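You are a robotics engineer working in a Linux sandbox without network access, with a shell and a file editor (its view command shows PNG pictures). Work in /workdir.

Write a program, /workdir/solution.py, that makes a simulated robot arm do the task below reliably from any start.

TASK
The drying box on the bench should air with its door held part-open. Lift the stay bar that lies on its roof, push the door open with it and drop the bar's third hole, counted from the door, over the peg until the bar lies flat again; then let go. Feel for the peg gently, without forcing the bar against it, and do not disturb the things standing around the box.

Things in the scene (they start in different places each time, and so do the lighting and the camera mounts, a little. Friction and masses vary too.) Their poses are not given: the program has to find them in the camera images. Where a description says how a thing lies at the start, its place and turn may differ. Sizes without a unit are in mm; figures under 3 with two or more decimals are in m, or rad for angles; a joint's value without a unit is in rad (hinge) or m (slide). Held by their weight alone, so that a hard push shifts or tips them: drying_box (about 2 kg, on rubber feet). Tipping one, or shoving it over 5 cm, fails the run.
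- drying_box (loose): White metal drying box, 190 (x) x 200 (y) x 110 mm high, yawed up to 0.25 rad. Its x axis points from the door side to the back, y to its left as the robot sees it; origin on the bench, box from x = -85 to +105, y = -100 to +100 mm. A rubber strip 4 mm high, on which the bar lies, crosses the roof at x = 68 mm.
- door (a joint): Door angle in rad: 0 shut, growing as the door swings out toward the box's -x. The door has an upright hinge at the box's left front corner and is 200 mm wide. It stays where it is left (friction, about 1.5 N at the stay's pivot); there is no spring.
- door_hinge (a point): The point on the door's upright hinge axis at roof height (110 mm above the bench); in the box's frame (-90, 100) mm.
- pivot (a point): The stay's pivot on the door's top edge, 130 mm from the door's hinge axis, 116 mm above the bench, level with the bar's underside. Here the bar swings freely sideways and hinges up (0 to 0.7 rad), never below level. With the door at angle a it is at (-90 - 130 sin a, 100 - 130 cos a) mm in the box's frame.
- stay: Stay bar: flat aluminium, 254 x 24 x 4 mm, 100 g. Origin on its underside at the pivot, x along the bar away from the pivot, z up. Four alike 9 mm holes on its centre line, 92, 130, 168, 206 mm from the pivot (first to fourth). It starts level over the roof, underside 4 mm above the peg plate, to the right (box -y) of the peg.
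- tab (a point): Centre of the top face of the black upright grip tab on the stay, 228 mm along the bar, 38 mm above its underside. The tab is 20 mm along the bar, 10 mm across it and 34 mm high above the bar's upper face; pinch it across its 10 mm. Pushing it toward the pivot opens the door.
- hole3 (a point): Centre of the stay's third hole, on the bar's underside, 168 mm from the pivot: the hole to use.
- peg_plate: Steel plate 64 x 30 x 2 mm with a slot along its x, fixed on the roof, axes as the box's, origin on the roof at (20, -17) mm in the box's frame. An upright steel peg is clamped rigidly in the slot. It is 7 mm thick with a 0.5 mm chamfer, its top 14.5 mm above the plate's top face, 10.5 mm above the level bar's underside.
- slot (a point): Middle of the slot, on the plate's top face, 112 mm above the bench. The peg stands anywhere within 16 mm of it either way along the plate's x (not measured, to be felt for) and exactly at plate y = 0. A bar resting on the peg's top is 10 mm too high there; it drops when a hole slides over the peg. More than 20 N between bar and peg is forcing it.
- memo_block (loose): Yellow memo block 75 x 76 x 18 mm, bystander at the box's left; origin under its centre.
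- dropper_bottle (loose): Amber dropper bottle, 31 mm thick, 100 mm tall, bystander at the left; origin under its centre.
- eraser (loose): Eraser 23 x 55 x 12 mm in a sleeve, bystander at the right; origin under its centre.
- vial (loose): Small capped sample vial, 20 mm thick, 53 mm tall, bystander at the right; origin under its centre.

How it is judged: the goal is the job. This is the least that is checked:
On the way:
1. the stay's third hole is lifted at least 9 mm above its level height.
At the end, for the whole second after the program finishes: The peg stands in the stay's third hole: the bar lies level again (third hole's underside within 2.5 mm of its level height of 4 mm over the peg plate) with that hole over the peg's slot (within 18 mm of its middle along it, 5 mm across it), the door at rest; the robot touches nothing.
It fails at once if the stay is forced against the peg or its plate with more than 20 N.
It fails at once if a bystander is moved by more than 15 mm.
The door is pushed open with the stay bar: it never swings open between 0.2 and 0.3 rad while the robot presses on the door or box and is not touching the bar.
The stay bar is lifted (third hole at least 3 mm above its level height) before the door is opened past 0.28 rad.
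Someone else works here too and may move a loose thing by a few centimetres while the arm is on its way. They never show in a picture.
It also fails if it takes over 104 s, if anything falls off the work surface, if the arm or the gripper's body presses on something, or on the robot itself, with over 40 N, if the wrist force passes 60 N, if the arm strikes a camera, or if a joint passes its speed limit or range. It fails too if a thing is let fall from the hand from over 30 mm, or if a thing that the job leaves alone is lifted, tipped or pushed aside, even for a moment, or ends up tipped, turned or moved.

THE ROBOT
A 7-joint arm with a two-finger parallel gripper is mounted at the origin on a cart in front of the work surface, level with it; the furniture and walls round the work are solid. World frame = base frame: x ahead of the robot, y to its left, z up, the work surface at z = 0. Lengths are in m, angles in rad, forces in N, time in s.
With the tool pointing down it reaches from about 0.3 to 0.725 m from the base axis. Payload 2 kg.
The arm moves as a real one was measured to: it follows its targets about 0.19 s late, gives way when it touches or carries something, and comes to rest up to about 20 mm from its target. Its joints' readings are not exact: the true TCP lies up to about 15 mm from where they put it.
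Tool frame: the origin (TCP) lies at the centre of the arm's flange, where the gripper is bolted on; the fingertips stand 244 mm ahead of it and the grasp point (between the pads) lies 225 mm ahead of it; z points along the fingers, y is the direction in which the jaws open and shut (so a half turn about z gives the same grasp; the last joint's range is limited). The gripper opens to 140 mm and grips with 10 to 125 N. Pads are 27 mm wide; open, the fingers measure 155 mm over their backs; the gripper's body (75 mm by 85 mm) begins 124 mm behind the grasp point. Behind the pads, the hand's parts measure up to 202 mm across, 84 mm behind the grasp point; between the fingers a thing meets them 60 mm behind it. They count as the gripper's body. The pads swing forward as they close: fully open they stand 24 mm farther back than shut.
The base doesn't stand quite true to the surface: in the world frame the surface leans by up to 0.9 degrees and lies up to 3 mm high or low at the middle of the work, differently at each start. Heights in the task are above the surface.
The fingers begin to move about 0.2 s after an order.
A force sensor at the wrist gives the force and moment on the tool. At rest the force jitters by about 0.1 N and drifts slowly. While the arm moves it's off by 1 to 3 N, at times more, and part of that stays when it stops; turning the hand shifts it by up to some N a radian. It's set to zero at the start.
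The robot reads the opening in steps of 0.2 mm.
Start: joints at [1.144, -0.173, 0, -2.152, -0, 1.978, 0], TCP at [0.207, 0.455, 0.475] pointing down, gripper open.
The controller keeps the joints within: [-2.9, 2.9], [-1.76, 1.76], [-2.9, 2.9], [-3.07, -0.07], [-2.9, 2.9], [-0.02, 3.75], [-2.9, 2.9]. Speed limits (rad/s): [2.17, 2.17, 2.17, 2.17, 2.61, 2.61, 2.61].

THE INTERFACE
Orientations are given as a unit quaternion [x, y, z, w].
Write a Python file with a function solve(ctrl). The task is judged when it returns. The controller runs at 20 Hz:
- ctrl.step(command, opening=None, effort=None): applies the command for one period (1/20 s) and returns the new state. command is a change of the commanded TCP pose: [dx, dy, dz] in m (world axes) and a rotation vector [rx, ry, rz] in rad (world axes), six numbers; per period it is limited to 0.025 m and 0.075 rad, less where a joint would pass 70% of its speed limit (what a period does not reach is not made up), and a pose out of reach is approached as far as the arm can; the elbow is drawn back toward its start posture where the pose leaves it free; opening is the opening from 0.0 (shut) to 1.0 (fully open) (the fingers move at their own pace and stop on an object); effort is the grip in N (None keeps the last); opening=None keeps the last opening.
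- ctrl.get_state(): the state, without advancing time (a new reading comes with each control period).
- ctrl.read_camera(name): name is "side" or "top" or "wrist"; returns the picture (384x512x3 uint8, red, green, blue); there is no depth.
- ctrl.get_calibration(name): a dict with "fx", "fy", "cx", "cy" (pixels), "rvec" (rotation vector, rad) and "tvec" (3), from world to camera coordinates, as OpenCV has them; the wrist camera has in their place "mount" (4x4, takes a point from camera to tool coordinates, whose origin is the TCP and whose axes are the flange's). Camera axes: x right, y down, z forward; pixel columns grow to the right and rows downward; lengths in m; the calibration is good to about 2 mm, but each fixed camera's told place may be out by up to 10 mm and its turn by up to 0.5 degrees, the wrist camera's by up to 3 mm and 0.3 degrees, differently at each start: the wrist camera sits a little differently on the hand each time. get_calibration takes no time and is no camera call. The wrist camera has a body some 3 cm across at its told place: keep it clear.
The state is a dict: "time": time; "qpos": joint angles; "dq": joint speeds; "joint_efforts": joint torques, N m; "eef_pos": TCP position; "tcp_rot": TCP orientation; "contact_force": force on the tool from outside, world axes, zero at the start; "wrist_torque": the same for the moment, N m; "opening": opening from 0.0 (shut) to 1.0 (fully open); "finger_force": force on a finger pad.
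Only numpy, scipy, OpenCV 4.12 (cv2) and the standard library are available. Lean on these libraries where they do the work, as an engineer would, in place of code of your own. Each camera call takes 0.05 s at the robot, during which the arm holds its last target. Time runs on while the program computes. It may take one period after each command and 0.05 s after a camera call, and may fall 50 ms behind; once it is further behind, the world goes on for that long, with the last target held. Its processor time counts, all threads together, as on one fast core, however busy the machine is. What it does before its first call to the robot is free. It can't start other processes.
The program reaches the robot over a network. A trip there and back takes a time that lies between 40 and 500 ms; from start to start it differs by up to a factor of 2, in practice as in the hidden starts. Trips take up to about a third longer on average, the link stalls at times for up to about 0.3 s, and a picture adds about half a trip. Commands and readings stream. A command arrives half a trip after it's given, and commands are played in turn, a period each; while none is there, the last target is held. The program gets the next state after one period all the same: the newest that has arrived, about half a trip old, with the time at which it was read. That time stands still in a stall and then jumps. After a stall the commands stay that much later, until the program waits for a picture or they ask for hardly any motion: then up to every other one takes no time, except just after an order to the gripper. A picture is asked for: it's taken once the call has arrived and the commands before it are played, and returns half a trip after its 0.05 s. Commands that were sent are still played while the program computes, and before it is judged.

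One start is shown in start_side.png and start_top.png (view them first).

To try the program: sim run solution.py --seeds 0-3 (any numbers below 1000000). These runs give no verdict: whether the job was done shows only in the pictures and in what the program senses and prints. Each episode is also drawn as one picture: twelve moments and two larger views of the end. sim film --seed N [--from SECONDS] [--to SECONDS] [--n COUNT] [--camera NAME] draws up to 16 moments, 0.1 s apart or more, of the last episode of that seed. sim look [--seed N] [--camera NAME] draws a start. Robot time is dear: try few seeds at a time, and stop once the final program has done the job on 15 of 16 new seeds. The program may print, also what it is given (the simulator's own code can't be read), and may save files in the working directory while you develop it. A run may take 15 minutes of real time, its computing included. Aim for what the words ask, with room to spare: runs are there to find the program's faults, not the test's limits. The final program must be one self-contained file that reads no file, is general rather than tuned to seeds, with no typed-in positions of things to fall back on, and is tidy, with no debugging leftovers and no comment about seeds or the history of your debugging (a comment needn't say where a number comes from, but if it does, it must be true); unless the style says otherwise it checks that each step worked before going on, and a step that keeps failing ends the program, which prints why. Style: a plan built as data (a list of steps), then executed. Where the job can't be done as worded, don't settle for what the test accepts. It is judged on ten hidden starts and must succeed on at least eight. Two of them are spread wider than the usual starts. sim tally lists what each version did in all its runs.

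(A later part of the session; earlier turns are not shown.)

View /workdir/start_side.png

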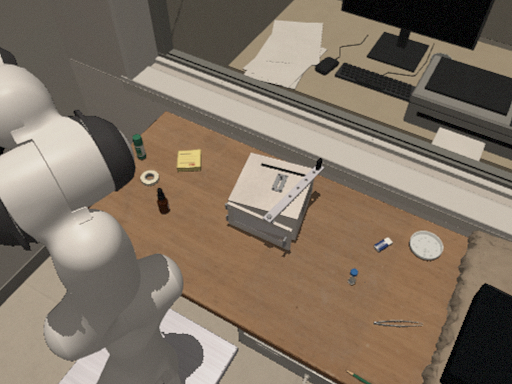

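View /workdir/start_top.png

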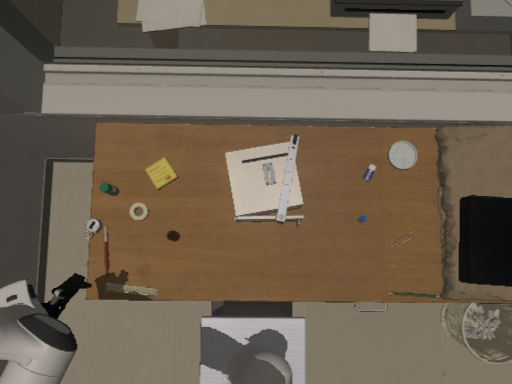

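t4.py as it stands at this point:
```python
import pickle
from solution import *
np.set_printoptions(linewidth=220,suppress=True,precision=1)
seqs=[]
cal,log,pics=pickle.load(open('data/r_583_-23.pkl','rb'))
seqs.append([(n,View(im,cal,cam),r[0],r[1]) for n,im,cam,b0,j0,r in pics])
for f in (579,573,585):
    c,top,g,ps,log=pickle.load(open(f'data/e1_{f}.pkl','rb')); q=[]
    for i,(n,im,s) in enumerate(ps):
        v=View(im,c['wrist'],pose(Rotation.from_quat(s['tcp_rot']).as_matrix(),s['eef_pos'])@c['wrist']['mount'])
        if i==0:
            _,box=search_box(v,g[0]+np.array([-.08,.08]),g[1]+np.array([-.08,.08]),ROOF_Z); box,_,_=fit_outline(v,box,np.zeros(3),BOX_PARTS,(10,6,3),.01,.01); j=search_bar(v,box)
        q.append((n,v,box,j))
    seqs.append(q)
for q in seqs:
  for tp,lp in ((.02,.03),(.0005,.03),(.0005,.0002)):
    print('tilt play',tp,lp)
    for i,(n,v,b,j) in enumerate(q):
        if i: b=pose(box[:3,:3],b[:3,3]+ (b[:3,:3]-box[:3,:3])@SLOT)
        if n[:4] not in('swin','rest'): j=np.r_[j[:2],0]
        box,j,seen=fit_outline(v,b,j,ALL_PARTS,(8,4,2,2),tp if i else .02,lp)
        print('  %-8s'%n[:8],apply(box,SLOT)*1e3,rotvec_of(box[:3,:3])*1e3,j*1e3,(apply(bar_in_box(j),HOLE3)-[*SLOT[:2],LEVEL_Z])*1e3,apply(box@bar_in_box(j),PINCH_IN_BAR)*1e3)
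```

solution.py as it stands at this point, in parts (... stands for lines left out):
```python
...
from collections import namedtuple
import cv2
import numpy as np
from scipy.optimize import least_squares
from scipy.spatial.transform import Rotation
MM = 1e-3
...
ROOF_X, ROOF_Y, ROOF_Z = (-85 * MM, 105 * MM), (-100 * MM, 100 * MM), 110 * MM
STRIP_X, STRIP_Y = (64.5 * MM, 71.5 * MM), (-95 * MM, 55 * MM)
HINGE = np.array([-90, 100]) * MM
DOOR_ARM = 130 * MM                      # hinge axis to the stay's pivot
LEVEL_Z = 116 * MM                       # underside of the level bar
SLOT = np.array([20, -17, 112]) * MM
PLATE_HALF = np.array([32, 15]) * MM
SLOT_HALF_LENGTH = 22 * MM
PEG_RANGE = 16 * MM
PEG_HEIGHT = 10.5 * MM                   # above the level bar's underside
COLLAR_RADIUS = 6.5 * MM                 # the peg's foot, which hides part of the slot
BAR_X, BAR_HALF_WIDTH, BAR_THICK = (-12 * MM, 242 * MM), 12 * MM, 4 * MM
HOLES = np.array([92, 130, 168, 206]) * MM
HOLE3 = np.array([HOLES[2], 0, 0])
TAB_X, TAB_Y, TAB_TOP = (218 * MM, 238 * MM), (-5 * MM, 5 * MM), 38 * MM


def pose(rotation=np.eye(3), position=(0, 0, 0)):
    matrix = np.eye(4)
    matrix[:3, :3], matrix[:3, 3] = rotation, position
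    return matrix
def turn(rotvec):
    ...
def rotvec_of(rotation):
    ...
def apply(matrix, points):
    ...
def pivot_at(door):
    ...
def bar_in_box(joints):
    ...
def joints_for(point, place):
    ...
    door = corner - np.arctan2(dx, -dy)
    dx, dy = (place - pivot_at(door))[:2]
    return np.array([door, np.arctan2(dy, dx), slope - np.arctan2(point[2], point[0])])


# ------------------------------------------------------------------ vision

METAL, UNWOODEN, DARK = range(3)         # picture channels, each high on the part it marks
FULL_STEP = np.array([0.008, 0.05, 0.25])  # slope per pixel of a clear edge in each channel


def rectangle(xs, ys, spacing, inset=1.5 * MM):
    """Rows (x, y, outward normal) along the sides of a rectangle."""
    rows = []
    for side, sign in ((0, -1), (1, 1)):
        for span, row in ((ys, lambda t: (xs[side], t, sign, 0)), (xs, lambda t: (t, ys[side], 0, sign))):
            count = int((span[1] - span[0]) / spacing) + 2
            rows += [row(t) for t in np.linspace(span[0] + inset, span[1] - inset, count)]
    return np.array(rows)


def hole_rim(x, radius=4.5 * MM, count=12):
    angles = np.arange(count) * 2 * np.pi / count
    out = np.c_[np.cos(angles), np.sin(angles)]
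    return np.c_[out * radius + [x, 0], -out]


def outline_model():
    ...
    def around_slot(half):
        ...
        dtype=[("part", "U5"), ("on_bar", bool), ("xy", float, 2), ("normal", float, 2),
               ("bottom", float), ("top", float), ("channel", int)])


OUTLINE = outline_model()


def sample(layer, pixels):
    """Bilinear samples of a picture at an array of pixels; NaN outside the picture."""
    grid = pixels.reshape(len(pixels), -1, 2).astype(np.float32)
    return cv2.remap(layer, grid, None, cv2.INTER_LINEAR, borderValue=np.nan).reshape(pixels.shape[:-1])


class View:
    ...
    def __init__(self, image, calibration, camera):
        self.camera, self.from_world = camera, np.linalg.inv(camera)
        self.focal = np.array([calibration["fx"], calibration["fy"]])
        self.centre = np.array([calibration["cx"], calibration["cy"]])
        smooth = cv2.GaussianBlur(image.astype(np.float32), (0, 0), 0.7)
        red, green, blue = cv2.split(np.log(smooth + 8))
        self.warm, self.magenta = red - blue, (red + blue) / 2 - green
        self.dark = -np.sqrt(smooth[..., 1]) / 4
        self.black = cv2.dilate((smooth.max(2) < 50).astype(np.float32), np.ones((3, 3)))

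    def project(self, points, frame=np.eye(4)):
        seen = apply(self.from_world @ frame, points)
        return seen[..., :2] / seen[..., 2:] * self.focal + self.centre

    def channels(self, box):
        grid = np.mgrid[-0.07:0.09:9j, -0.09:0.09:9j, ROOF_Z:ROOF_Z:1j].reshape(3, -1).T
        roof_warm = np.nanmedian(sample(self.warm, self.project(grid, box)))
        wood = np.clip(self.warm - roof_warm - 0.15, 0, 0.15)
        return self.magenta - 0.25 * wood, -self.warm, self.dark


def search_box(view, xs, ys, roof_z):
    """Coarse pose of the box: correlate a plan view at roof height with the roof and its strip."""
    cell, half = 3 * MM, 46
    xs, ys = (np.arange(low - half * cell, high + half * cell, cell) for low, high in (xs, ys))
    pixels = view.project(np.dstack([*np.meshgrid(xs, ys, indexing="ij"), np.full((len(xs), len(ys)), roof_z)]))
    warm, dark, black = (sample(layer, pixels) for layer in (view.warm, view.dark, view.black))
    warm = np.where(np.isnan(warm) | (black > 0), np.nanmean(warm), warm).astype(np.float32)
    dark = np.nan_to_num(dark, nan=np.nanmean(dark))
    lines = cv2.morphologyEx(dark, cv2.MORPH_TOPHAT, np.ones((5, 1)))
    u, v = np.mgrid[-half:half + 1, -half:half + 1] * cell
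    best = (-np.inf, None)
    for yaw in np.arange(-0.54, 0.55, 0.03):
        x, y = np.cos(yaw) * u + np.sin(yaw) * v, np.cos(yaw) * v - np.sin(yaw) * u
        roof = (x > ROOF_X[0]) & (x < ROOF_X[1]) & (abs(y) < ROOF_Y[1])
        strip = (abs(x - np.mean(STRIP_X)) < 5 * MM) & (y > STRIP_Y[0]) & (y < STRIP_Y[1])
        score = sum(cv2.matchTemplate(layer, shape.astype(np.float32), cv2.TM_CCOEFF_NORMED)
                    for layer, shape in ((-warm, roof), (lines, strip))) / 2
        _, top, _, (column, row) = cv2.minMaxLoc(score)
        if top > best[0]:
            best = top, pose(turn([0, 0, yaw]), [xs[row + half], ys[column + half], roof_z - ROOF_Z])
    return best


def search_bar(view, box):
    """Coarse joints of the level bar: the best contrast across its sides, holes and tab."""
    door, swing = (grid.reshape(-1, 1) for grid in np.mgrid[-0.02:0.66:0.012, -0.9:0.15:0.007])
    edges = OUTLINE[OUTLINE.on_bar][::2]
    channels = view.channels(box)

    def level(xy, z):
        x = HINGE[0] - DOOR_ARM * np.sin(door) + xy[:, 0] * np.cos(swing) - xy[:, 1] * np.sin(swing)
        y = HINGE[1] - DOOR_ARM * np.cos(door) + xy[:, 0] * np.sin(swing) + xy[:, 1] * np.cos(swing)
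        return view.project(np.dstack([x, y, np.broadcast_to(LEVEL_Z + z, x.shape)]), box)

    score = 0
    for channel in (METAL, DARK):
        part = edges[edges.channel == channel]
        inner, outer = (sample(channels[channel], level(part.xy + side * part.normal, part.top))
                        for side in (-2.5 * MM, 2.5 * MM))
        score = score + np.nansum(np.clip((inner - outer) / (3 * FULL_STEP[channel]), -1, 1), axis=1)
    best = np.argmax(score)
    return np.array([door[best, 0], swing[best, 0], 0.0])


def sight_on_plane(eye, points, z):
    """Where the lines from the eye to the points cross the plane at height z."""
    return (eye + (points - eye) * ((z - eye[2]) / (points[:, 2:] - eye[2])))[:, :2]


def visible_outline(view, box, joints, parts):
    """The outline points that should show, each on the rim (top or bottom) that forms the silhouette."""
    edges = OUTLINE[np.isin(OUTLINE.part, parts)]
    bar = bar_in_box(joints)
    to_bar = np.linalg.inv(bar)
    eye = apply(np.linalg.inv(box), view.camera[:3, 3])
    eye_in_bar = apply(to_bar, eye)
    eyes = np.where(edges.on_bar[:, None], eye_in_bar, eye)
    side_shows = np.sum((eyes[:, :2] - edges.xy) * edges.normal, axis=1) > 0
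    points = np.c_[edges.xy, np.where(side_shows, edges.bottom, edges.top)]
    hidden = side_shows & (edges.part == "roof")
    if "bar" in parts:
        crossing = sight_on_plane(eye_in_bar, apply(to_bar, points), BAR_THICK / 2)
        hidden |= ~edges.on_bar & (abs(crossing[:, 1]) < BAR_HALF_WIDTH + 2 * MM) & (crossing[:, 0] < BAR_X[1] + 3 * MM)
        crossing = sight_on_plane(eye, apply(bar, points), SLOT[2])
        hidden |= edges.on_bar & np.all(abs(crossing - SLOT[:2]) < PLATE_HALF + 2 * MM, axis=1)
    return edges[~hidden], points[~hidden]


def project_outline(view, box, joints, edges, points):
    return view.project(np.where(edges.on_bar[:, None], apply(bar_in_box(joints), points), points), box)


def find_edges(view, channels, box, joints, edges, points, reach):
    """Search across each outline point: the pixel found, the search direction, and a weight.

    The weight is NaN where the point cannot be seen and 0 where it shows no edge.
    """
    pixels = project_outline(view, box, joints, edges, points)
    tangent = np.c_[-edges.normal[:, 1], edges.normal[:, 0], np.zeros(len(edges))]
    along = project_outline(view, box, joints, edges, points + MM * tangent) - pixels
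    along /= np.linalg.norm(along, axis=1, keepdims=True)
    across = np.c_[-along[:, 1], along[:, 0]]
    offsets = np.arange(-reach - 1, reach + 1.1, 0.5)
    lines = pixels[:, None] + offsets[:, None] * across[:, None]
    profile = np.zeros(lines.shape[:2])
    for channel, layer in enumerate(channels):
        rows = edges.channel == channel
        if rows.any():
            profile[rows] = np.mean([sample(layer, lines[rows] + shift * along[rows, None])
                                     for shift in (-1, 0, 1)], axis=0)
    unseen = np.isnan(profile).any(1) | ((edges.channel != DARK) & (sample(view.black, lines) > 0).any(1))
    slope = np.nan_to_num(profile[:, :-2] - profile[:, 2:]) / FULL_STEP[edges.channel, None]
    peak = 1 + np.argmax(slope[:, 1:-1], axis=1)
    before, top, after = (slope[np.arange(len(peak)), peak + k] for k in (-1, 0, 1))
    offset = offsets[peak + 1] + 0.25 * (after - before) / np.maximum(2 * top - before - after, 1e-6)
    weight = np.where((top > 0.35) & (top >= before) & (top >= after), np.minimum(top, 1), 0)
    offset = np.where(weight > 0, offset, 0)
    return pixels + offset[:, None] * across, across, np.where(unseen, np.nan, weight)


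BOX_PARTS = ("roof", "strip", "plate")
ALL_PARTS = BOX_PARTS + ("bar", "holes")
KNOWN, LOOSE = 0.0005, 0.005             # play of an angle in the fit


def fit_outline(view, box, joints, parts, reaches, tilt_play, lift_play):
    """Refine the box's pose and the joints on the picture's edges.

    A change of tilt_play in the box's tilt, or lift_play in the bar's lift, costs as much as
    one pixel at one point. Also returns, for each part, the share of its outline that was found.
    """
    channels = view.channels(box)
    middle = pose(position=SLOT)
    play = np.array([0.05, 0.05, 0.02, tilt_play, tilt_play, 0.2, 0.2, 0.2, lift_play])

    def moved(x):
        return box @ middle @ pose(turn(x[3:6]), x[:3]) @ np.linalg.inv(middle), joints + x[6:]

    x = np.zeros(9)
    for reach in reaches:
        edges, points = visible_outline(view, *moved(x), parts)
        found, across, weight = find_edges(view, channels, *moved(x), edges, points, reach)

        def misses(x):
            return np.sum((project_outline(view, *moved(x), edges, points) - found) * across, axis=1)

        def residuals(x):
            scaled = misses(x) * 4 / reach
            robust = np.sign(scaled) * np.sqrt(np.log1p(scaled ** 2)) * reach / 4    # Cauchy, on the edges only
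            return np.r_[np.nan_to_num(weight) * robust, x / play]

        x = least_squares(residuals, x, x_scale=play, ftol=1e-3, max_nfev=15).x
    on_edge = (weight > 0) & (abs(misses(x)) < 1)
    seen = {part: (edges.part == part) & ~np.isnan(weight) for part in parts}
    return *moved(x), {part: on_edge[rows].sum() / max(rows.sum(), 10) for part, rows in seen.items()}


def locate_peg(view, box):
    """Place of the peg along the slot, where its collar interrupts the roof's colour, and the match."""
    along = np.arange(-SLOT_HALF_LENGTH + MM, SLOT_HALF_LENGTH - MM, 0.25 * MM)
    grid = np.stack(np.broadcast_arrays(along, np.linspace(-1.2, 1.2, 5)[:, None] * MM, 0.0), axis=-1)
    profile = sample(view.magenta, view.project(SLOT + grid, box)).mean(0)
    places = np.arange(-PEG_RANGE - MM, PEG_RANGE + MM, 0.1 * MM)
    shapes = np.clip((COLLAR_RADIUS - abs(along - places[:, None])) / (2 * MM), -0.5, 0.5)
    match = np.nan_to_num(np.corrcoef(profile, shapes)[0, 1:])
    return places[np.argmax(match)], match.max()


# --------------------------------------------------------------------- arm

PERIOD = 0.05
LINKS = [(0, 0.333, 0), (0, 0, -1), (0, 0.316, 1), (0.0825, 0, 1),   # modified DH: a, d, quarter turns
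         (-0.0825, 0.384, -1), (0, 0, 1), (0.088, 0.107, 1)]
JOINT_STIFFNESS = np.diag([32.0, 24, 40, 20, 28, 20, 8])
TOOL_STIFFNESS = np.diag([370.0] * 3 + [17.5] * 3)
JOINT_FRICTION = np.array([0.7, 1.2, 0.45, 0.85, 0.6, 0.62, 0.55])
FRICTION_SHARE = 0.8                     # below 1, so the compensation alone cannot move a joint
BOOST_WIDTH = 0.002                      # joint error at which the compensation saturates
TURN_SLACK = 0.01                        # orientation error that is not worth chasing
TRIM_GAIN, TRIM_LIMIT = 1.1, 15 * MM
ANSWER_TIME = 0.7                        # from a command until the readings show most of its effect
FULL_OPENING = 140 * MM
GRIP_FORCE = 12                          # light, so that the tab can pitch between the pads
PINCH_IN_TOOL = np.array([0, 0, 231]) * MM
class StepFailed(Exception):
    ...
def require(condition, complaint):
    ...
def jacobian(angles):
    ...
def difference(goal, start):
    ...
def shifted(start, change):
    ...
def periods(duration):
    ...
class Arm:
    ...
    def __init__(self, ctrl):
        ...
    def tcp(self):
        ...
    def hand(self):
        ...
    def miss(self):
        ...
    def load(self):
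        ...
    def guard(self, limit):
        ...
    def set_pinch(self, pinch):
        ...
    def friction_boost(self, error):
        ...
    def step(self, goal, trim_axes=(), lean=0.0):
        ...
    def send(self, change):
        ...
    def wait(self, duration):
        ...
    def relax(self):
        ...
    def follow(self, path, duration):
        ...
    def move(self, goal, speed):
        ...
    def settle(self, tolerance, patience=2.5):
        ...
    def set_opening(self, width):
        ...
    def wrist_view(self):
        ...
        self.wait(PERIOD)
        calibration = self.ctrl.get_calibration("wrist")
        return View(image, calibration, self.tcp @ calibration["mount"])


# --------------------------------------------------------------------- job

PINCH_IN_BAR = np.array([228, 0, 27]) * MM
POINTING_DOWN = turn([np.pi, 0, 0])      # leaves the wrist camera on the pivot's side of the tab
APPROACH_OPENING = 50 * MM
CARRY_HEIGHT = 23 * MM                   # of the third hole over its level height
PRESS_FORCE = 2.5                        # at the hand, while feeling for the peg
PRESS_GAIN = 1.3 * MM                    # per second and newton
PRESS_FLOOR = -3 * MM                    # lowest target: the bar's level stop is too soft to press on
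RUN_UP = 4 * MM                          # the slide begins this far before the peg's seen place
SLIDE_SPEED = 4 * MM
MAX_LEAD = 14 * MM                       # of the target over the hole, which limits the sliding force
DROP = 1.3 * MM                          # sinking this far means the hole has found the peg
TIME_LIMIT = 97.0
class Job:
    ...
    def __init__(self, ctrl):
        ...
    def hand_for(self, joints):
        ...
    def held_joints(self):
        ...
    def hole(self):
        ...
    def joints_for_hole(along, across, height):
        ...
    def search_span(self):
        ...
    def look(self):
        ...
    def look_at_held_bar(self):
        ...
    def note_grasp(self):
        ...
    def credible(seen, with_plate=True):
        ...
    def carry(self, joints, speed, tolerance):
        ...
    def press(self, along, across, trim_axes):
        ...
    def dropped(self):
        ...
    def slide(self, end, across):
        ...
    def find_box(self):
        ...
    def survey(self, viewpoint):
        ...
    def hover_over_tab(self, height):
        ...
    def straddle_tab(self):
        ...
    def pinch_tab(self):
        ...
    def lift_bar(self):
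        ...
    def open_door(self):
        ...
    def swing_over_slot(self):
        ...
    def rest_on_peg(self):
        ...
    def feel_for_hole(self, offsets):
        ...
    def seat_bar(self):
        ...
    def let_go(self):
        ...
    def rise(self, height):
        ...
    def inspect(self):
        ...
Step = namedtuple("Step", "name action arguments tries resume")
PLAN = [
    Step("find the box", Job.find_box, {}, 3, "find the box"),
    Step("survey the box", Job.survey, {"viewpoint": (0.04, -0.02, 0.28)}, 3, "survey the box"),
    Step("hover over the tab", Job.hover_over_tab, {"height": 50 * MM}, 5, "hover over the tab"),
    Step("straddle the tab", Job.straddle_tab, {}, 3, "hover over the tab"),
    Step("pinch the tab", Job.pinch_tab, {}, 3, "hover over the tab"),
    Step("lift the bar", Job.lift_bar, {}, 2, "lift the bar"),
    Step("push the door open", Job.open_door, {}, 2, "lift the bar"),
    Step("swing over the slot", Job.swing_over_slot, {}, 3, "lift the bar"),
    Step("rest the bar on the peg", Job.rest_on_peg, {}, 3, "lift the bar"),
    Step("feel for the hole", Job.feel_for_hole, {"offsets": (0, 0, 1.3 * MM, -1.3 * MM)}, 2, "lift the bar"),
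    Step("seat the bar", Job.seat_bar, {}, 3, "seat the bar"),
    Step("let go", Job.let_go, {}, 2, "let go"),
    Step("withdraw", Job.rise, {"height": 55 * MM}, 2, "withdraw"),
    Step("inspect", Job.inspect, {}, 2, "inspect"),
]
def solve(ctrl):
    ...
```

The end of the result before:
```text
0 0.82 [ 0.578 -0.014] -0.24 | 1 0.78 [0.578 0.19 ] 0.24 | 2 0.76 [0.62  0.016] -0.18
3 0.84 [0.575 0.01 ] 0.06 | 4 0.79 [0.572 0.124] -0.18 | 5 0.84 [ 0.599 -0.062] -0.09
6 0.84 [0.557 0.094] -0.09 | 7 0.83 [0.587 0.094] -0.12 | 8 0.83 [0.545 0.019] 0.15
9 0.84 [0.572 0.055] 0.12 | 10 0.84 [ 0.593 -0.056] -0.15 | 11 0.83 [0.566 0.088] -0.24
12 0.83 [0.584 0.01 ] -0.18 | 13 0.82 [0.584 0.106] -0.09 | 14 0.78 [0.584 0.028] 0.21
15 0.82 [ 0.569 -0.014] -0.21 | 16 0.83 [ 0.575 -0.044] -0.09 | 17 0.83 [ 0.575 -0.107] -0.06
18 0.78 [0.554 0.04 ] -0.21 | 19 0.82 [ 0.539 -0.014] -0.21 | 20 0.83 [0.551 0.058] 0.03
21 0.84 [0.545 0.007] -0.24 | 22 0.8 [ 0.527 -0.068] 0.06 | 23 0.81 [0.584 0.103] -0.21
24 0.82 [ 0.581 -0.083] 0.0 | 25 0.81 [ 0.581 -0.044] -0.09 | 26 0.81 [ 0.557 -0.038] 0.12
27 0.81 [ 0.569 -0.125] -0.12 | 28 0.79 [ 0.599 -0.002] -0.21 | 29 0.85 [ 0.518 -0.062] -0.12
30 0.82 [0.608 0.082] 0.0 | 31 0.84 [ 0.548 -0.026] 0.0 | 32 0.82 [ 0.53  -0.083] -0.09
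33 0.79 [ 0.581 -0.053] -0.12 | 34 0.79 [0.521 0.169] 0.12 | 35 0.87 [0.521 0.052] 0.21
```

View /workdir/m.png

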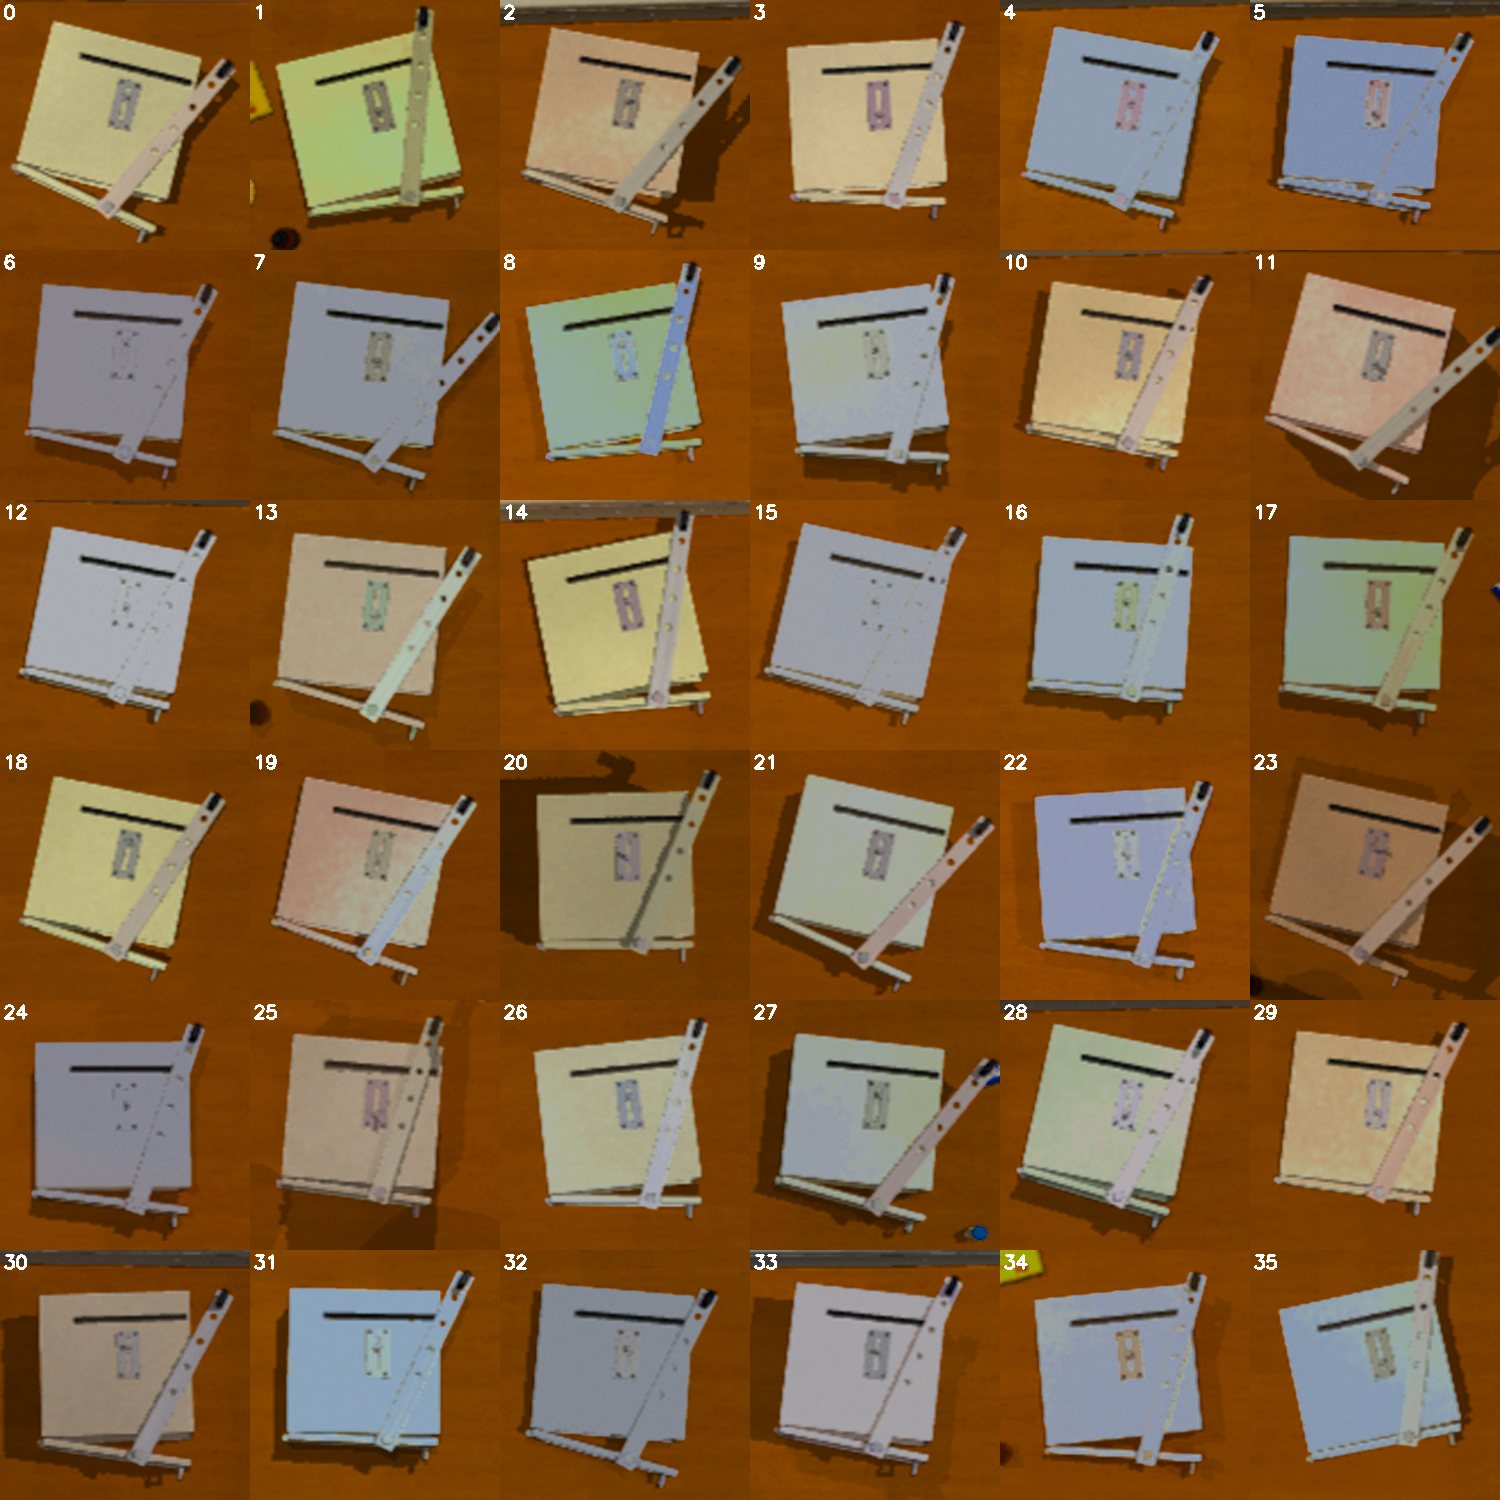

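```bash
cd /workdir; cat > t7.py <<'E'
exec(open('t4.py').read().split("for q in seqs:")[0])
o=[];tb=[]
for q in seqs:
    for n,v,b,j in q[1:4]:
        box,j,seen=fit_outline(v,b,j,ALL_PARTS,(8,4,2,2),.03,KNOWN)
        X,Y=np.mgrid[-36:36:.2,-18:18:.2]*MM
        d=sample(v.dark,v.project(SLOT+np.dstack([X,Y,0*X+.0005]),box))
        r=[]
        for sx in (-1,1):
          for sy in (-1,1):
            m=(abs(X-sx*.0275)<.004)&(abs(Y-sy*.01)<.004); w=(d>(np.nanmax(d[m])+np.nanpercentile(d[m],20))/2)&m
            r+=[X[w].mean()*1e3,Y[w].mean()*1e3,np.sqrt(w.sum()*.04/np.pi)]
        e,p=visible_outline(v,box,j,ALL_PARTS+('tab',)); fo,ac,w=find_edges(v,v.channels(box),box,j,e,p,4); rr=np.sum((fo-project_outline(v,box,j,e,p))*ac,1)
        print(n[:6],np.array(r),[round(float(np.median(rr[m])),2) if (m:=(e.part=='tab')&(w>0)&(e.normal@nn>.8)).any() else None for nn in ([1,0],[-1,0],[0,1],[0,-1])])
        C=v.project(np.array([[x,y,z] for x in TAB_X for y in TAB_Y for z in (.004,.038)]),box@bar_in_box(j)); c=C.mean(0).astype(int)
        t=cv2.resize(np.clip(-v.dark*70,0,255).astype(np.uint8)[c[1]-30:c[1]+30,c[0]-20:c[0]+20],None,fx=8,fy=8,interpolation=cv2.INTER_CUBIC); t=np.dstack([t]*3)
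        for u in C: cv2.circle(t,tuple(((u-c+[20,30]+.5)*8).astype(int)),3,(0,0,255),-1)
        tb.append(t)
cv2.imwrite('m.png',np.vstack([np.hstack(tb[:6]),np.hstack(tb[6:])]))
E
python3 t7.py 2>/dev/null
```

View /workdir/m.png

```text
hover  [-27.6 -10.3   2.6 -27.6   9.9   2.6  27.6 -10.3   2.4  27.4   9.9   2.6] [-1.32, -0.54, -0.51, -1.16]
stradd [-27.8 -10.5   2.7 -26.6   8.9   1.5  27.5 -10.3   2.5  27.3   9.9   2.7] [-1.54, -1.63, -0.51, -1.27]
pinch  [-27.8 -10.5   2.7 -26.6   8.9   1.6  27.5 -10.3   2.5  27.3   9.9   2.7] [-1.82, -1.12, None, -1.18]
high [-27.7 -10.5   2.5 -27.6   9.5   2.5  27.5 -10.4   2.4  27.3   9.8   2.5] [-1.46, -1.08, -0.13, -0.97]
pre [-27.8 -10.4   2.6 -27.6   9.7   2.6  27.5 -10.3   2.4  27.4   9.9   2.6] [-1.46, -1.18, -0.31, -1.06]
fin [-27.5  -9.9   2.2 -27.6  10.1   2.3  27.5 -10.    2.3  27.6  10.1   2.3] [-2.02, -1.37, -0.65, -1.38]
high [-27.4  -9.9   2.3 -27.4   9.7   2.6  27.5 -10.    2.4  27.3   9.9   2.5] [-1.62, -0.64, -0.99, -0.32]
pre [-27.5 -10.    2.4 -27.6   9.1   2.7  27.4 -10.    2.5  27.4   9.9   2.5] [-1.85, -1.16, -0.94, -0.42]
fin [-27.5  -9.9   2.4 -27.6  10.    2.4  27.6 -10.    2.4  27.5  10.    2.4] [-1.62, -1.3, -0.43, -0.69]
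high [-26.2  -9.9   3.  -27.6  10.    2.4  27.4 -10.2   2.3  27.4   9.8   2.4] [-1.21, -1.13, -0.71, -0.71]
pre [-27.6 -10.1   2.4 -27.6   9.9   2.5  27.5 -10.2   2.3  27.5   9.9   2.5] [-1.62, -1.25, -0.98, -0.71]
fin [-27.5  -9.9   2.2 -27.6  10.2   2.3  27.5  -9.9   2.3  27.6  10.2   2.3] [-1.8, -1.43, -0.81, -0.91]
```

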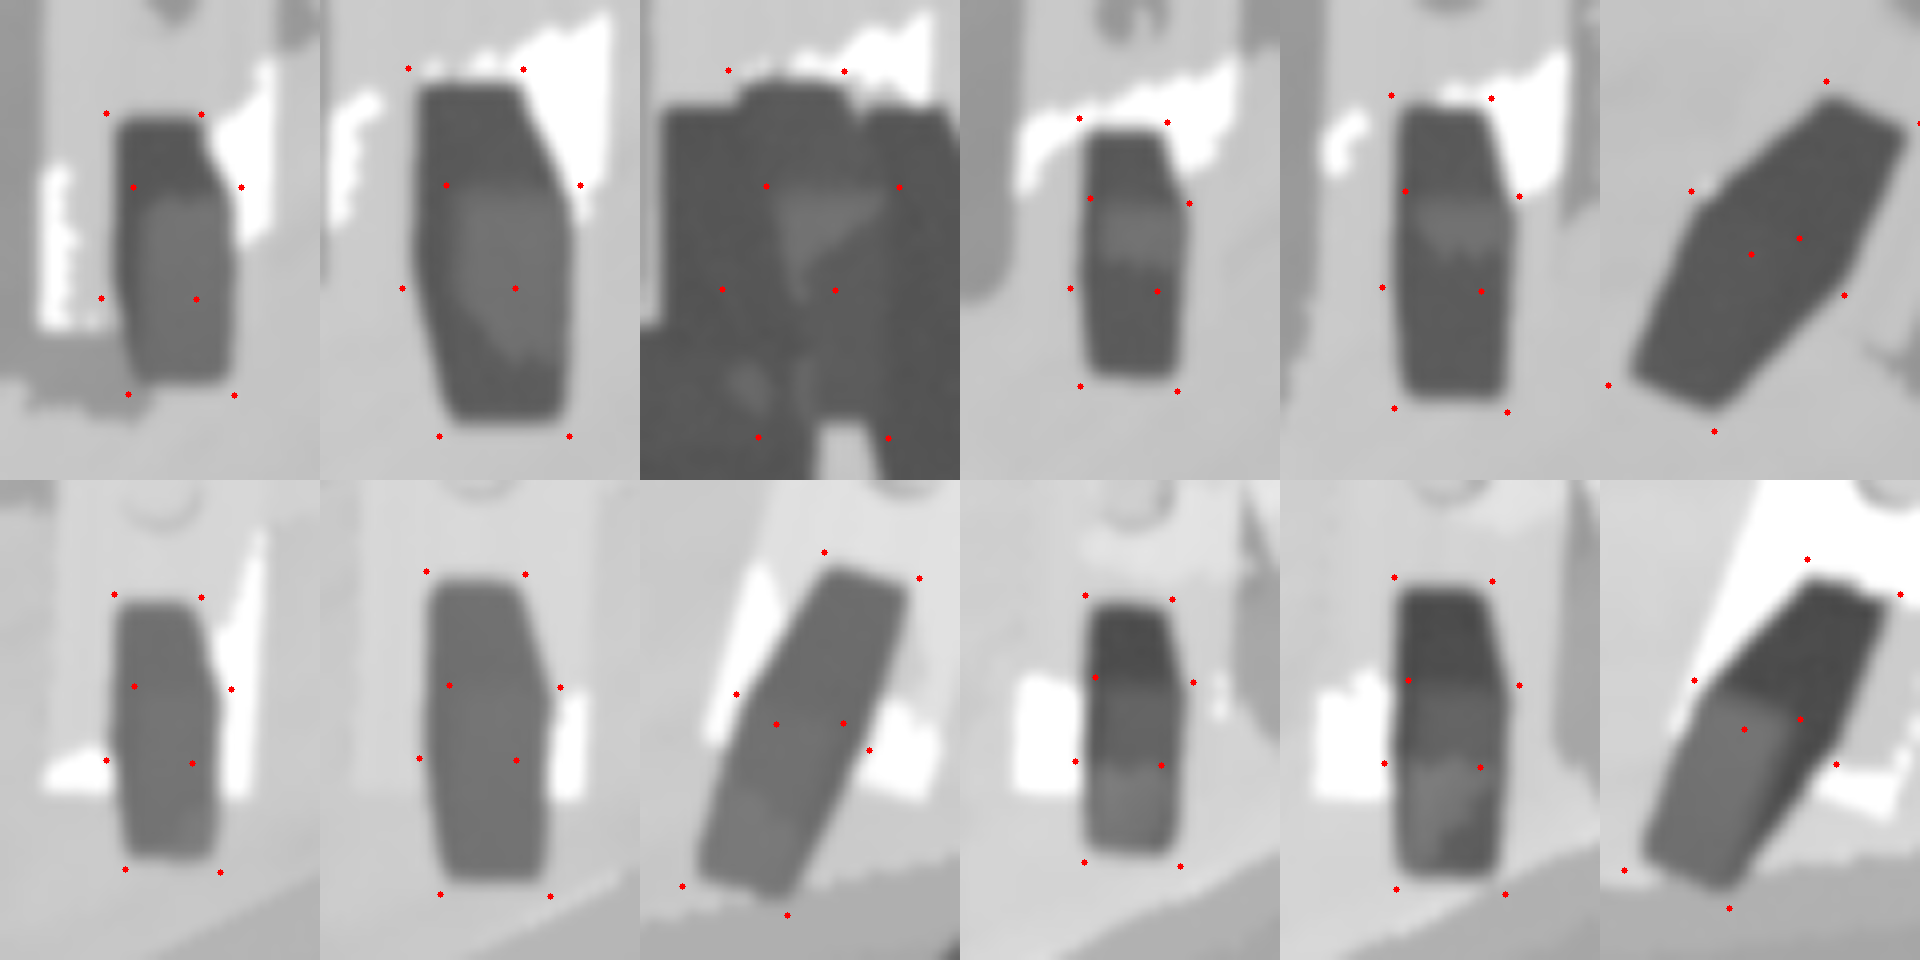

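```bash
cd /workdir; python3 - <<'E'
s=open('solution.py').read()
def rep(a,b):
    global s
    assert a in s,a
    s=s.replace(a,b)
def between(a,b,new):
    global s
    i=s.index(a); s=s[:i]+new+s[s.index(b,i):]
rep("TAB_X, TAB_Y, TAB_TOP = (218 * MM, 238 * MM), (-5 * MM, 5 * MM), 38 * MM",
"TAB_X, TAB_Y = (218.7 * MM, 237.2 * MM), (-4.4 * MM, 4.4 * MM)    # as pictured: blur shrinks black things\nTAB_TOP = 38 * MM\nPINCH_IN_BAR = np.array([228, 0, 27]) * MM")
rep("PINCH_IN_BAR = np.array([228, 0, 27]) * MM\nPOINTING","POINTING")
rep("SLOT_HALF_LENGTH =","SCREWS, SCREW_RADIUS = np.array([[-27.5, -10], [-27.5, 10], [27.5, -10], [27.5, 10]]) * MM, 2.3 * MM\nSLOT_HALF_LENGTH =")
rep("HOLES = np.array([92, 130, 168, 206]) * MM","HOLES, HOLE_RADIUS = np.array([92, 130, 168, 206]) * MM, 4.5 * MM")
between("METAL, UNWOODEN, DARK","def rectangle",'''# What tells a part from its background. Metal may differ from the roof in any way, or not at all.
UNWOODEN, BLACK, METAL = range(3)
FAINTEST_SLOPE = np.array([0.02, 0.1, 1.0])                # per pixel, for each of these
METAL_UNITS = np.array([0.03, 0.006, 0.013], np.float32)   # of log brightness, magenta and warmth
BOX_PARTS = ("roof", "strip", "screws", "plate")
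HELD_PARTS = BOX_PARTS + ("bar", "holes")
ALL_PARTS = HELD_PARTS + ("tab",)
KNOWN, LOOSE = 0.0005, 0.005             # play of an angle in the fit


''')
between("def hole_rim","def sample",'''def circles(centres, radius, outward):
    """Rows (x, y, normal) round circles; outward is 1 for discs and -1 for holes."""
    angles = np.arange(12) * np.pi / 6
    radial = np.c_[np.cos(angles), np.sin(angles)]
    return np.vstack([np.c_[centre + radius * radial, outward * radial] for centre in centres])


def outline_model():
    """Points on the outlines of the upright-sided parts of box and bar."""
    roof = rectangle(ROOF_X, ROOF_Y, 6 * MM, 6 * MM)
    plate = rectangle(*np.transpose([SLOT[:2] - PLATE_HALF, SLOT[:2] + PLATE_HALF]), 4 * MM)
    bar = rectangle((25 * MM, BAR_END), (-BAR_HALF_WIDTH, BAR_HALF_WIDTH), 4 * MM)
    parts = [  # name, outline, bottom, top, cue
        ("roof", roof[roof[:, 2] >= 0], 0, ROOF_Z, UNWOODEN),
        ("strip", rectangle(STRIP_X, STRIP_Y, 4 * MM), ROOF_Z, ROOF_Z + 4 * MM, BLACK),
        ("screws", circles(SLOT[:2] + SCREWS, SCREW_RADIUS, 1), SLOT[2], SLOT[2] + 0.5 * MM, BLACK),
        ("plate", plate, ROOF_Z, SLOT[2], METAL),
        ("bar", bar[bar[:, 2] >= 0], 0, BAR_THICK, METAL),
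        ("holes", circles(np.outer(HOLES, [1, 0]), HOLE_RADIUS, -1), BAR_THICK, BAR_THICK, METAL),
        ("tab", rectangle(TAB_X, TAB_Y, 1.5 * MM), BAR_THICK, TAB_TOP, BLACK),
    ]
    return np.rec.fromrecords(
        [(name, name not in BOX_PARTS, row[:2], row[2:], bottom, top, cue)
         for name, outline, bottom, top, cue in parts for row in outline],
        dtype=[("part", "U6"), ("on_bar", bool), ("xy", float, 2), ("normal", float, 2),
               ("bottom", float), ("top", float), ("cue", int)])


OUTLINE = outline_model()


''')
rep("BAR_X, BAR_HALF_WIDTH, BAR_THICK = (-12 * MM, 242 * MM),","BAR_END, BAR_HALF_WIDTH, BAR_THICK = 242 * MM,")
rep('''    return cv2.remap(layer, grid, None, cv2.INTER_LINEAR, borderValue=np.nan).reshape(pixels.shape[:-1])''',
'''    values = cv2.remap(layer, grid, None, cv2.INTER_LINEAR, borderValue=(np.nan,) * 3)
    return values.reshape(pixels.shape[:-1] + layer.shape[2:])''')
between("        self.warm, self.magenta","    def project",'''        self.warm = red - blue
        self.colour = np.dstack([green, (red + blue) / 2 - green, self.warm]) / METAL_UNITS
        self.dark = -np.sqrt(smooth[..., 1]) / 4
        self.black = cv2.dilate((smooth.max(2) < 45).astype(np.float32), np.ones((3, 3)))

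''')
between("\n    def channels","\n\ndef search_box","")
between("def search_bar","def sight_on_plane",'''def search_bar(view, box):
    """Coarse joints of the level bar: the best contrast round its black tab and across its edges."""
    door, swing = (grid.reshape(-1, 1) for grid in np.mgrid[-0.02:0.66:0.015, -0.95:0.15:0.008])

    def probe(layer, xy, z):
        x = HINGE[0] - DOOR_ARM * np.sin(door) + xy[:, 0] * np.cos(swing) - xy[:, 1] * np.sin(swing)
        y = HINGE[1] - DOOR_ARM * np.cos(door) + xy[:, 0] * np.sin(swing) + xy[:, 1] * np.cos(swing)
        return sample(layer, view.project(np.dstack([x, y, np.full(x.shape, LEVEL_Z + z)]), box))

    def contrast(layer, edges, z):
        return probe(layer, edges.xy - 2.5 * MM * edges.normal, z) - probe(layer, edges.xy + 2.5 * MM * edges.normal, z)

    tab = OUTLINE[OUTLINE.part == "tab"][::2]
    rim = np.maximum(contrast(view.dark, tab, BAR_THICK), contrast(view.dark, tab, TAB_TOP))
    sides = np.linalg.norm(contrast(view.colour, OUTLINE[OUTLINE.part == "bar"][::4], BAR_THICK), axis=2)
    score = np.nan_to_num(np.clip(rim, -1, 1)).mean(1) + 0.5 * np.nan_to_num(np.minimum(sides / 4, 1)).mean(1)
    best = np.argmax(score)
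    return np.array([door[best, 0], swing[best, 0], 0.0])


''')
between("        hidden |= ~edges.on_bar","    return edges[~hidden]",'''        hidden |= ~edges.on_bar & (abs(crossing[:, 1]) < BAR_HALF_WIDTH + 2.5 * MM) & (crossing[:, 0] < BAR_END + 3 * MM)
''')
between("def find_edges","def fit_outline",'''def find_edges(view, box, joints, edges, points, reach):
    """Search across each outline point: the pixel found, the search direction, and a weight.

    Metal ends at the first edge going outward, since its own shadow lies beyond that.
    The weight is NaN where the point cannot be seen and 0 where it shows no edge.
    """
    pixels = project_outline(view, box, joints, edges, points)
    tangent = np.c_[-edges.normal[:, 1], edges.normal[:, 0], np.zeros(len(edges))]
    along = project_outline(view, box, joints, edges, points + MM * tangent) - pixels
    along /= np.linalg.norm(along, axis=1, keepdims=True)
    across = np.c_[-along[:, 1], along[:, 0]]
    offsets = np.arange(-reach - 1, reach + 1.1, 0.5)
    lines = pixels[:, None] + offsets[:, None] * across[:, None]

    def fall(layer):
        profile = np.mean([sample(layer, lines + shift * along[:, None]) for shift in (-1.5, 0, 1.5)], axis=0)
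        return profile[:, :-2] - profile[:, 2:]

    cue = edges.cue[:, None]
    slope = np.choose(cue, [-fall(view.warm), fall(view.dark), np.linalg.norm(fall(view.colour), axis=2)])
    unseen = np.isnan(slope).any(1) | ((edges.cue != BLACK) & (sample(view.black, lines) > 0).any(1))
    slope = np.nan_to_num(slope) / FAINTEST_SLOPE[cue]
    before, middle, after = slope[:, :-2], slope[:, 1:-1], slope[:, 2:]
    peaks = np.where((middle > 1) & (middle >= before) & (middle > after), middle, 0)
    choice = np.arange(len(edges)), np.argmax(np.where(cue == METAL, peaks > 0, peaks), axis=1)
    bend = np.maximum((2 * middle - before - after)[choice], 1e-6)
    offset = offsets[2:-2][choice[1]] + np.clip(0.25 * (after - before)[choice] / bend, -0.25, 0.25)
    weight = np.minimum(peaks[choice] / 2.5, 1) * np.where(edges.cue == METAL, 0.7, 1)
    return pixels + offset[:, None] * across, across, np.where(unseen, np.nan, weight)


''')
rep('''def fit_outline(view, box, joints, parts, reaches, tilt_play, lift_play):''','''def fit_outline(view, box, joints, parts, reaches, tilt_play, lift_play, pinch=None):''')
rep('''    one pixel at one point. Also returns, for each part, the share of its outline that was found.''','''    one pixel at one point. pinch is where the hand is believed to hold the tab, if it does.
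    Also returns, for each part, the share of its outline that was found.''')
rep("    channels = view.channels(box)\n","")
rep("find_edges(view, channels, *moved","find_edges(view, *moved")
rep('''            return np.r_[np.nan_to_num(weight) * robust, x / play]
''','''            box_now, joints_now = moved(x)
            slip = [] if pinch is None else apply(box_now @ bar_in_box(joints_now), PINCH_IN_BAR) - pinch
            return np.r_[np.nan_to_num(weight) * robust, x / play, np.divide(slip, GRASP_PLAY)]
''')
rep("KNOWN, LOOSE = 0.0005, 0.005             # play of an angle in the fit\n","KNOWN, LOOSE = 0.0005, 0.005             # play of an angle in the fit\nGRASP_PLAY = 0.7 * MM                    # and of the tab's place between the pads\n")
between("def locate_peg","\n\n# -------",'''def locate_peg(view, box):
    """Place of the peg along the slot, where its collar makes the slot look like plate, and the match."""
    along = np.arange(-SLOT_HALF_LENGTH + MM, SLOT_HALF_LENGTH - MM, 0.25 * MM)

    def lanes(*offsets):
        grid = np.stack(np.broadcast_arrays(along, np.array(offsets)[:, None] * MM, 0.0), axis=-1)
        return sample(view.colour, view.project(SLOT + grid, box)).mean(0)

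    profile = lanes(-1, -0.5, 0, 0.5, 1) - lanes(-8, -7.5, 7.5, 8)
    if np.isnan(profile).any():
        return 0.0, 0.0
    places = np.arange(-PEG_RANGE - MM, PEG_RANGE + MM, 0.1 * MM)
    shapes = np.clip((COLLAR_RADIUS - abs(along[:, None] - places)) / (2 * MM), -0.5, 0.5)
    shapes -= shapes.mean(0)
    _, unexplained, _, _ = np.linalg.lstsq(np.c_[profile, np.ones(len(along))], shapes, rcond=0)
    match = 1 - unexplained / np.sum(shapes ** 2, axis=0)
    return places[np.argmax(match)], match.max()
''')
rep('''    _, unexplained, _, _ = np.linalg.lstsq(np.c_[profile, np.ones(len(along))], shapes, rcond=0)
    match = 1 - unexplained / np.sum(shapes ** 2, axis=0)
''','''    profile -= profile.mean(0)
    explained = profile @ np.linalg.lstsq(profile, shapes, rcond=None)[0]
    match = np.sum(explained ** 2, axis=0) / np.sum(shapes ** 2, axis=0)
''')
open('solution.py','w').write(s)
E
grep -n "^BOX_PARTS\|^ALL_PARTS\|^KNOWN" solution.py
cat > t8.py <<'E'
import pickle,sys,time
from solution import *
np.set_printoptions(linewidth=220,suppress=True,precision=1)
seqs=[]
for f in sys.argv[1:]:
  if 'e1' in f:
    c,top,g,ps,log=pickle.load(open(f,'rb'))
    seqs.append([(n,View(im,c['wrist'],pose(Rotation.from_quat(s['tcp_rot']).as_matrix(),s['eef_pos'])@c['wrist']['mount']),pose(turn([0,0,g[2]]),[g[0],g[1],0]),None) for n,im,s in ps])
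  else:
    cal,log,pics=pickle.load(open(f,'rb'))
    seqs.append([(n,View(im,cal,cam),b0,j0) for n,im,cam,b0,j0,r in pics])
for q in seqs:
    print()
    for n,v,b,j in q:
        t=time.time()
        if n[:4] in('swin','rest','feel','seat'):
            box,j,seen=fit_outline(v,b,j,HELD_PARTS,(7,4,2,2),LOOSE,.03,apply(b@bar_in_box(j),PINCH_IN_BAR)); sc=0
        elif n[:4] in ('insp','pinc'):
            box,j,seen=fit_outline(v,b,j,ALL_PARTS if n[0]=='i' else HELD_PARTS,(7,4,2,2),LOOSE,.03 if n[0]=='i' else KNOWN); sc=0
        else:
            x,y,z=b[:3,3]+[.03,-.04,0]
            sc,box=search_box(v,(x-.09,x+.09),(y-.09,y+.09),z+ROOF_Z); box,_,_=fit_outline(v,box,np.zeros(3),BOX_PARTS,(10,6,3),LOOSE,KNOWN)
            box,j,seen=fit_outline(v,box,search_bar(v,box),ALL_PARTS,(5,3,2,2),LOOSE,KNOWN)
        print('%-6s %.2f'%(n[:6],sc),apply(box,SLOT)*1e3,rotvec_of(box[:3,:3])*1e3,(apply(bar_in_box(j),HOLE3)-[*SLOT[:2],LEVEL_Z])*1e3,(np.array(list(seen.values()))*10).round().astype(int),'peg %.1f %.2f'%tuple(np.array(locate_peg(v,box))*[1e3,1]),'%.2f'%(time.time()-t))
E
python3 t8.py data/r_*.pkl data/e1_*.pkl
```

```text
86:BOX_PARTS = ("roof", "strip", "screws", "plate")
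88:ALL_PARTS = HELD_PARTS + ("tab",)
89:KNOWN, LOOSE = 0.0005, 0.005             # play of an angle in the fit

survey 0.76 [597.  -45.5 124.2] [  -4.1   -9.7 -261.5] [  1.6 -78.4  -0. ] [10 10 10  9  4  0  4] peg 9.9 0.98 0.20
hover  0.73 [596.1 -45.4 121.8] [  -7.    -6.4 -258.6] [ 16.9 -85.3   0. ] [10 10 10  6  9  8 10] peg 10.0 0.99 0.20
stradd 0.68 [596.2 -44.  121.7] [  -7.5   -5.4 -256.6] [ 16.6 -85.3   0. ] [10 10  9  5 10  8 10] peg 10.0 0.99 0.19
pinch  0.00 [596.2 -43.9 121.4] [  -8.5  -11.1 -257. ] [ 16.6 -85.6   0. ] [10 10  9  5 10  8] peg 10.0 0.99 0.03
swing  0.00 [597.2 -41.8 124. ] [  -5.7  -13.9 -259.4] [16.4 -1.7 20.1] [10 10  0  4 10  9] peg -17.0 0.46 0.04
rest t 0.00 [596.8 -41.6 123.7] [  -6.7  -16.7 -258.6] [14.6 -0.1 13.2] [10 10  0  9 10  8] peg 16.9 0.63 0.03
inspec 0.00 [596.9 -43.2 123.8] [ -11.   -19.1 -260.5] [9.  1.  0.5] [10 10  0 10  9  9 10] peg 9.4 0.78 0.03

survey 0.75 [ 609.9 -112.7  118. ] [  -5.9   -6.7 -129.7] [-15.1 -47.3  -0. ] [ 9 10 10  9  2  2  3] peg -14.4 0.99 0.17
survey 0.75 [ 610.2 -112.7  117.9] [  -3.9   -7.7 -130.1] [-14.1 -47.5  -0. ] [ 9 10  9  9  2  1  3] peg -14.6 0.98 0.18
survey 0.75 [ 610.1 -112.9  117.9] [  -4.2   -7.  -129.6] [-15.5 -46.7   0. ] [ 9 10 10  9  2  2  3] peg -14.6 0.98 0.18
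hover  0.66 [ 610.7 -110.4  116.5] [  -6.4   -2.4 -128.8] [ 32.4 -79.6   0. ] [10 10 10  8  8  6 10] peg -14.6 0.99 0.19
stradd 0.62 [ 610.7 -109.3  116.3] [  -6.    -2.4 -127.2] [ 32.2 -79.6   0. ] [10 10 10  9  8  6 10] peg 0.0 0.00 0.19
stradd 0.63 [ 610.7 -109.4  116.3] [  -6.    -2.5 -127.3] [ 32.2 -79.6   0. ] [10 10 10  9  8  6 10] peg 0.0 0.00 0.19
hover  0.66 [ 610.7 -110.4  116.4] [  -6.3   -2.3 -129.1] [ 32.3 -79.6   0. ] [10 10 10  9  8  6 10] peg -14.4 0.99 0.18
stradd 0.63 [ 610.8 -109.3  116.2] [  -6.6   -2.6 -127.4] [ 32.4 -79.7   0. ] [10 10 10  8  8  5 10] peg 0.0 0.00 0.18
stradd 0.63 [ 610.7 -109.3  116.2] [  -6.7   -2.7 -127.4] [ 32.4 -79.7   0. ] [10 10 10  8  8  5 10] peg 0.0 0.00 0.18
hover  0.66 [ 610.7 -110.4  116.2] [  -6.4   -2.2 -129.2] [ 32.2 -79.5   0. ] [10 10 10  9  8  5 10] peg -14.6 0.99 0.17
stradd 0.63 [ 611.  -109.5  116.1] [  -5.6   -3.1 -127. ] [ 32.3 -79.6   0. ] [10 10 10  9  8  6 10] peg 0.0 0.00 0.17
stradd 0.63 [ 611.  -109.5  116.1] [  -5.6   -3.1 -127.1] [ 32.3 -79.6   0. ] [10 10 10  9  8  6 10] peg 0.0 0.00 0.18

view   0.73 [606.3  66.8 120.4] [  -8.9   -7.1 -230.4] [ 26.3 -60.6  -0. ] [10  8  9  9  6  0  3] peg 3.4 0.99 0.18
high   0.78 [605.5  67.  119.4] [ -15.7   -5.5 -229. ] [ 38.4 -64.4   0. ] [10 10 10 10  9  9 10] peg 3.4 0.99 0.17
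pre    0.76 [605.1  67.1 119.3] [ -20.4   -3.8 -227.2] [ 38.5 -64.5   0. ] [10 10 10 10  9  9 10] peg 3.4 0.99 0.18
fin    0.69 [605.5  67.6 119.9] [ -14.3  -10.1 -224.7] [ 38.3 -64.9   0. ] [10  9 10 10  9 10 10] peg 3.4 0.99 0.18

view   0.73 [597.1 -44.2 124.2] [  -2.5   -9.5 -261.5] [ 16.8 -85.4   0. ] [10 10 10  9 10  6  8] peg 10.1 0.98 0.18
high   0.77 [596.5 -45.  122.3] [ -11.2   -8.6 -262.1] [ 17.  -85.3   0. ] [10 10 10  7 10  7 10] peg 10.1 0.99 0.18
pre    0.74 [596.1 -44.9 121.9] [  -7.6   -6.2 -258.5] [ 16.8 -85.3   0. ] [10 10 10  7 10  8 10] peg 10.1 0.99 0.18
fin    0.78 [596.8 -43.1 123.5] [ -10.9  -14.1 -258.5] [ 17.  -85.5   0. ] [10 10 10 10 10  6  8] peg 10.1 0.99 0.19

view   0.71 [ 610.4 -110.9  118.1] [  -1.6   -7.2 -130.1] [ 32.4 -79.9   0. ] [10  9 10  9  7  5  9] peg 16.9 0.82 0.17
high   0.73 [ 611.2 -109.3  116.8] [  -7.8   -6.7 -130.4] [ 32.2 -79.7   0. ] [10 10 10  9  7  7 10] peg -14.4 0.99 0.18
pre    0.70 [ 610.5 -110.3  116.2] [ -12.7   -5.2 -129.3] [ 32.3 -79.7   0. ] [10 10 10  9  8  8 10] peg -14.6 0.99 0.18
fin    0.77 [ 609.9 -110.4  117.6] [  -8.2  -10.7 -128.9] [ 32.  -79.7   0. ] [10 10 10  9  7  5  8] peg -14.5 0.99 0.19
```

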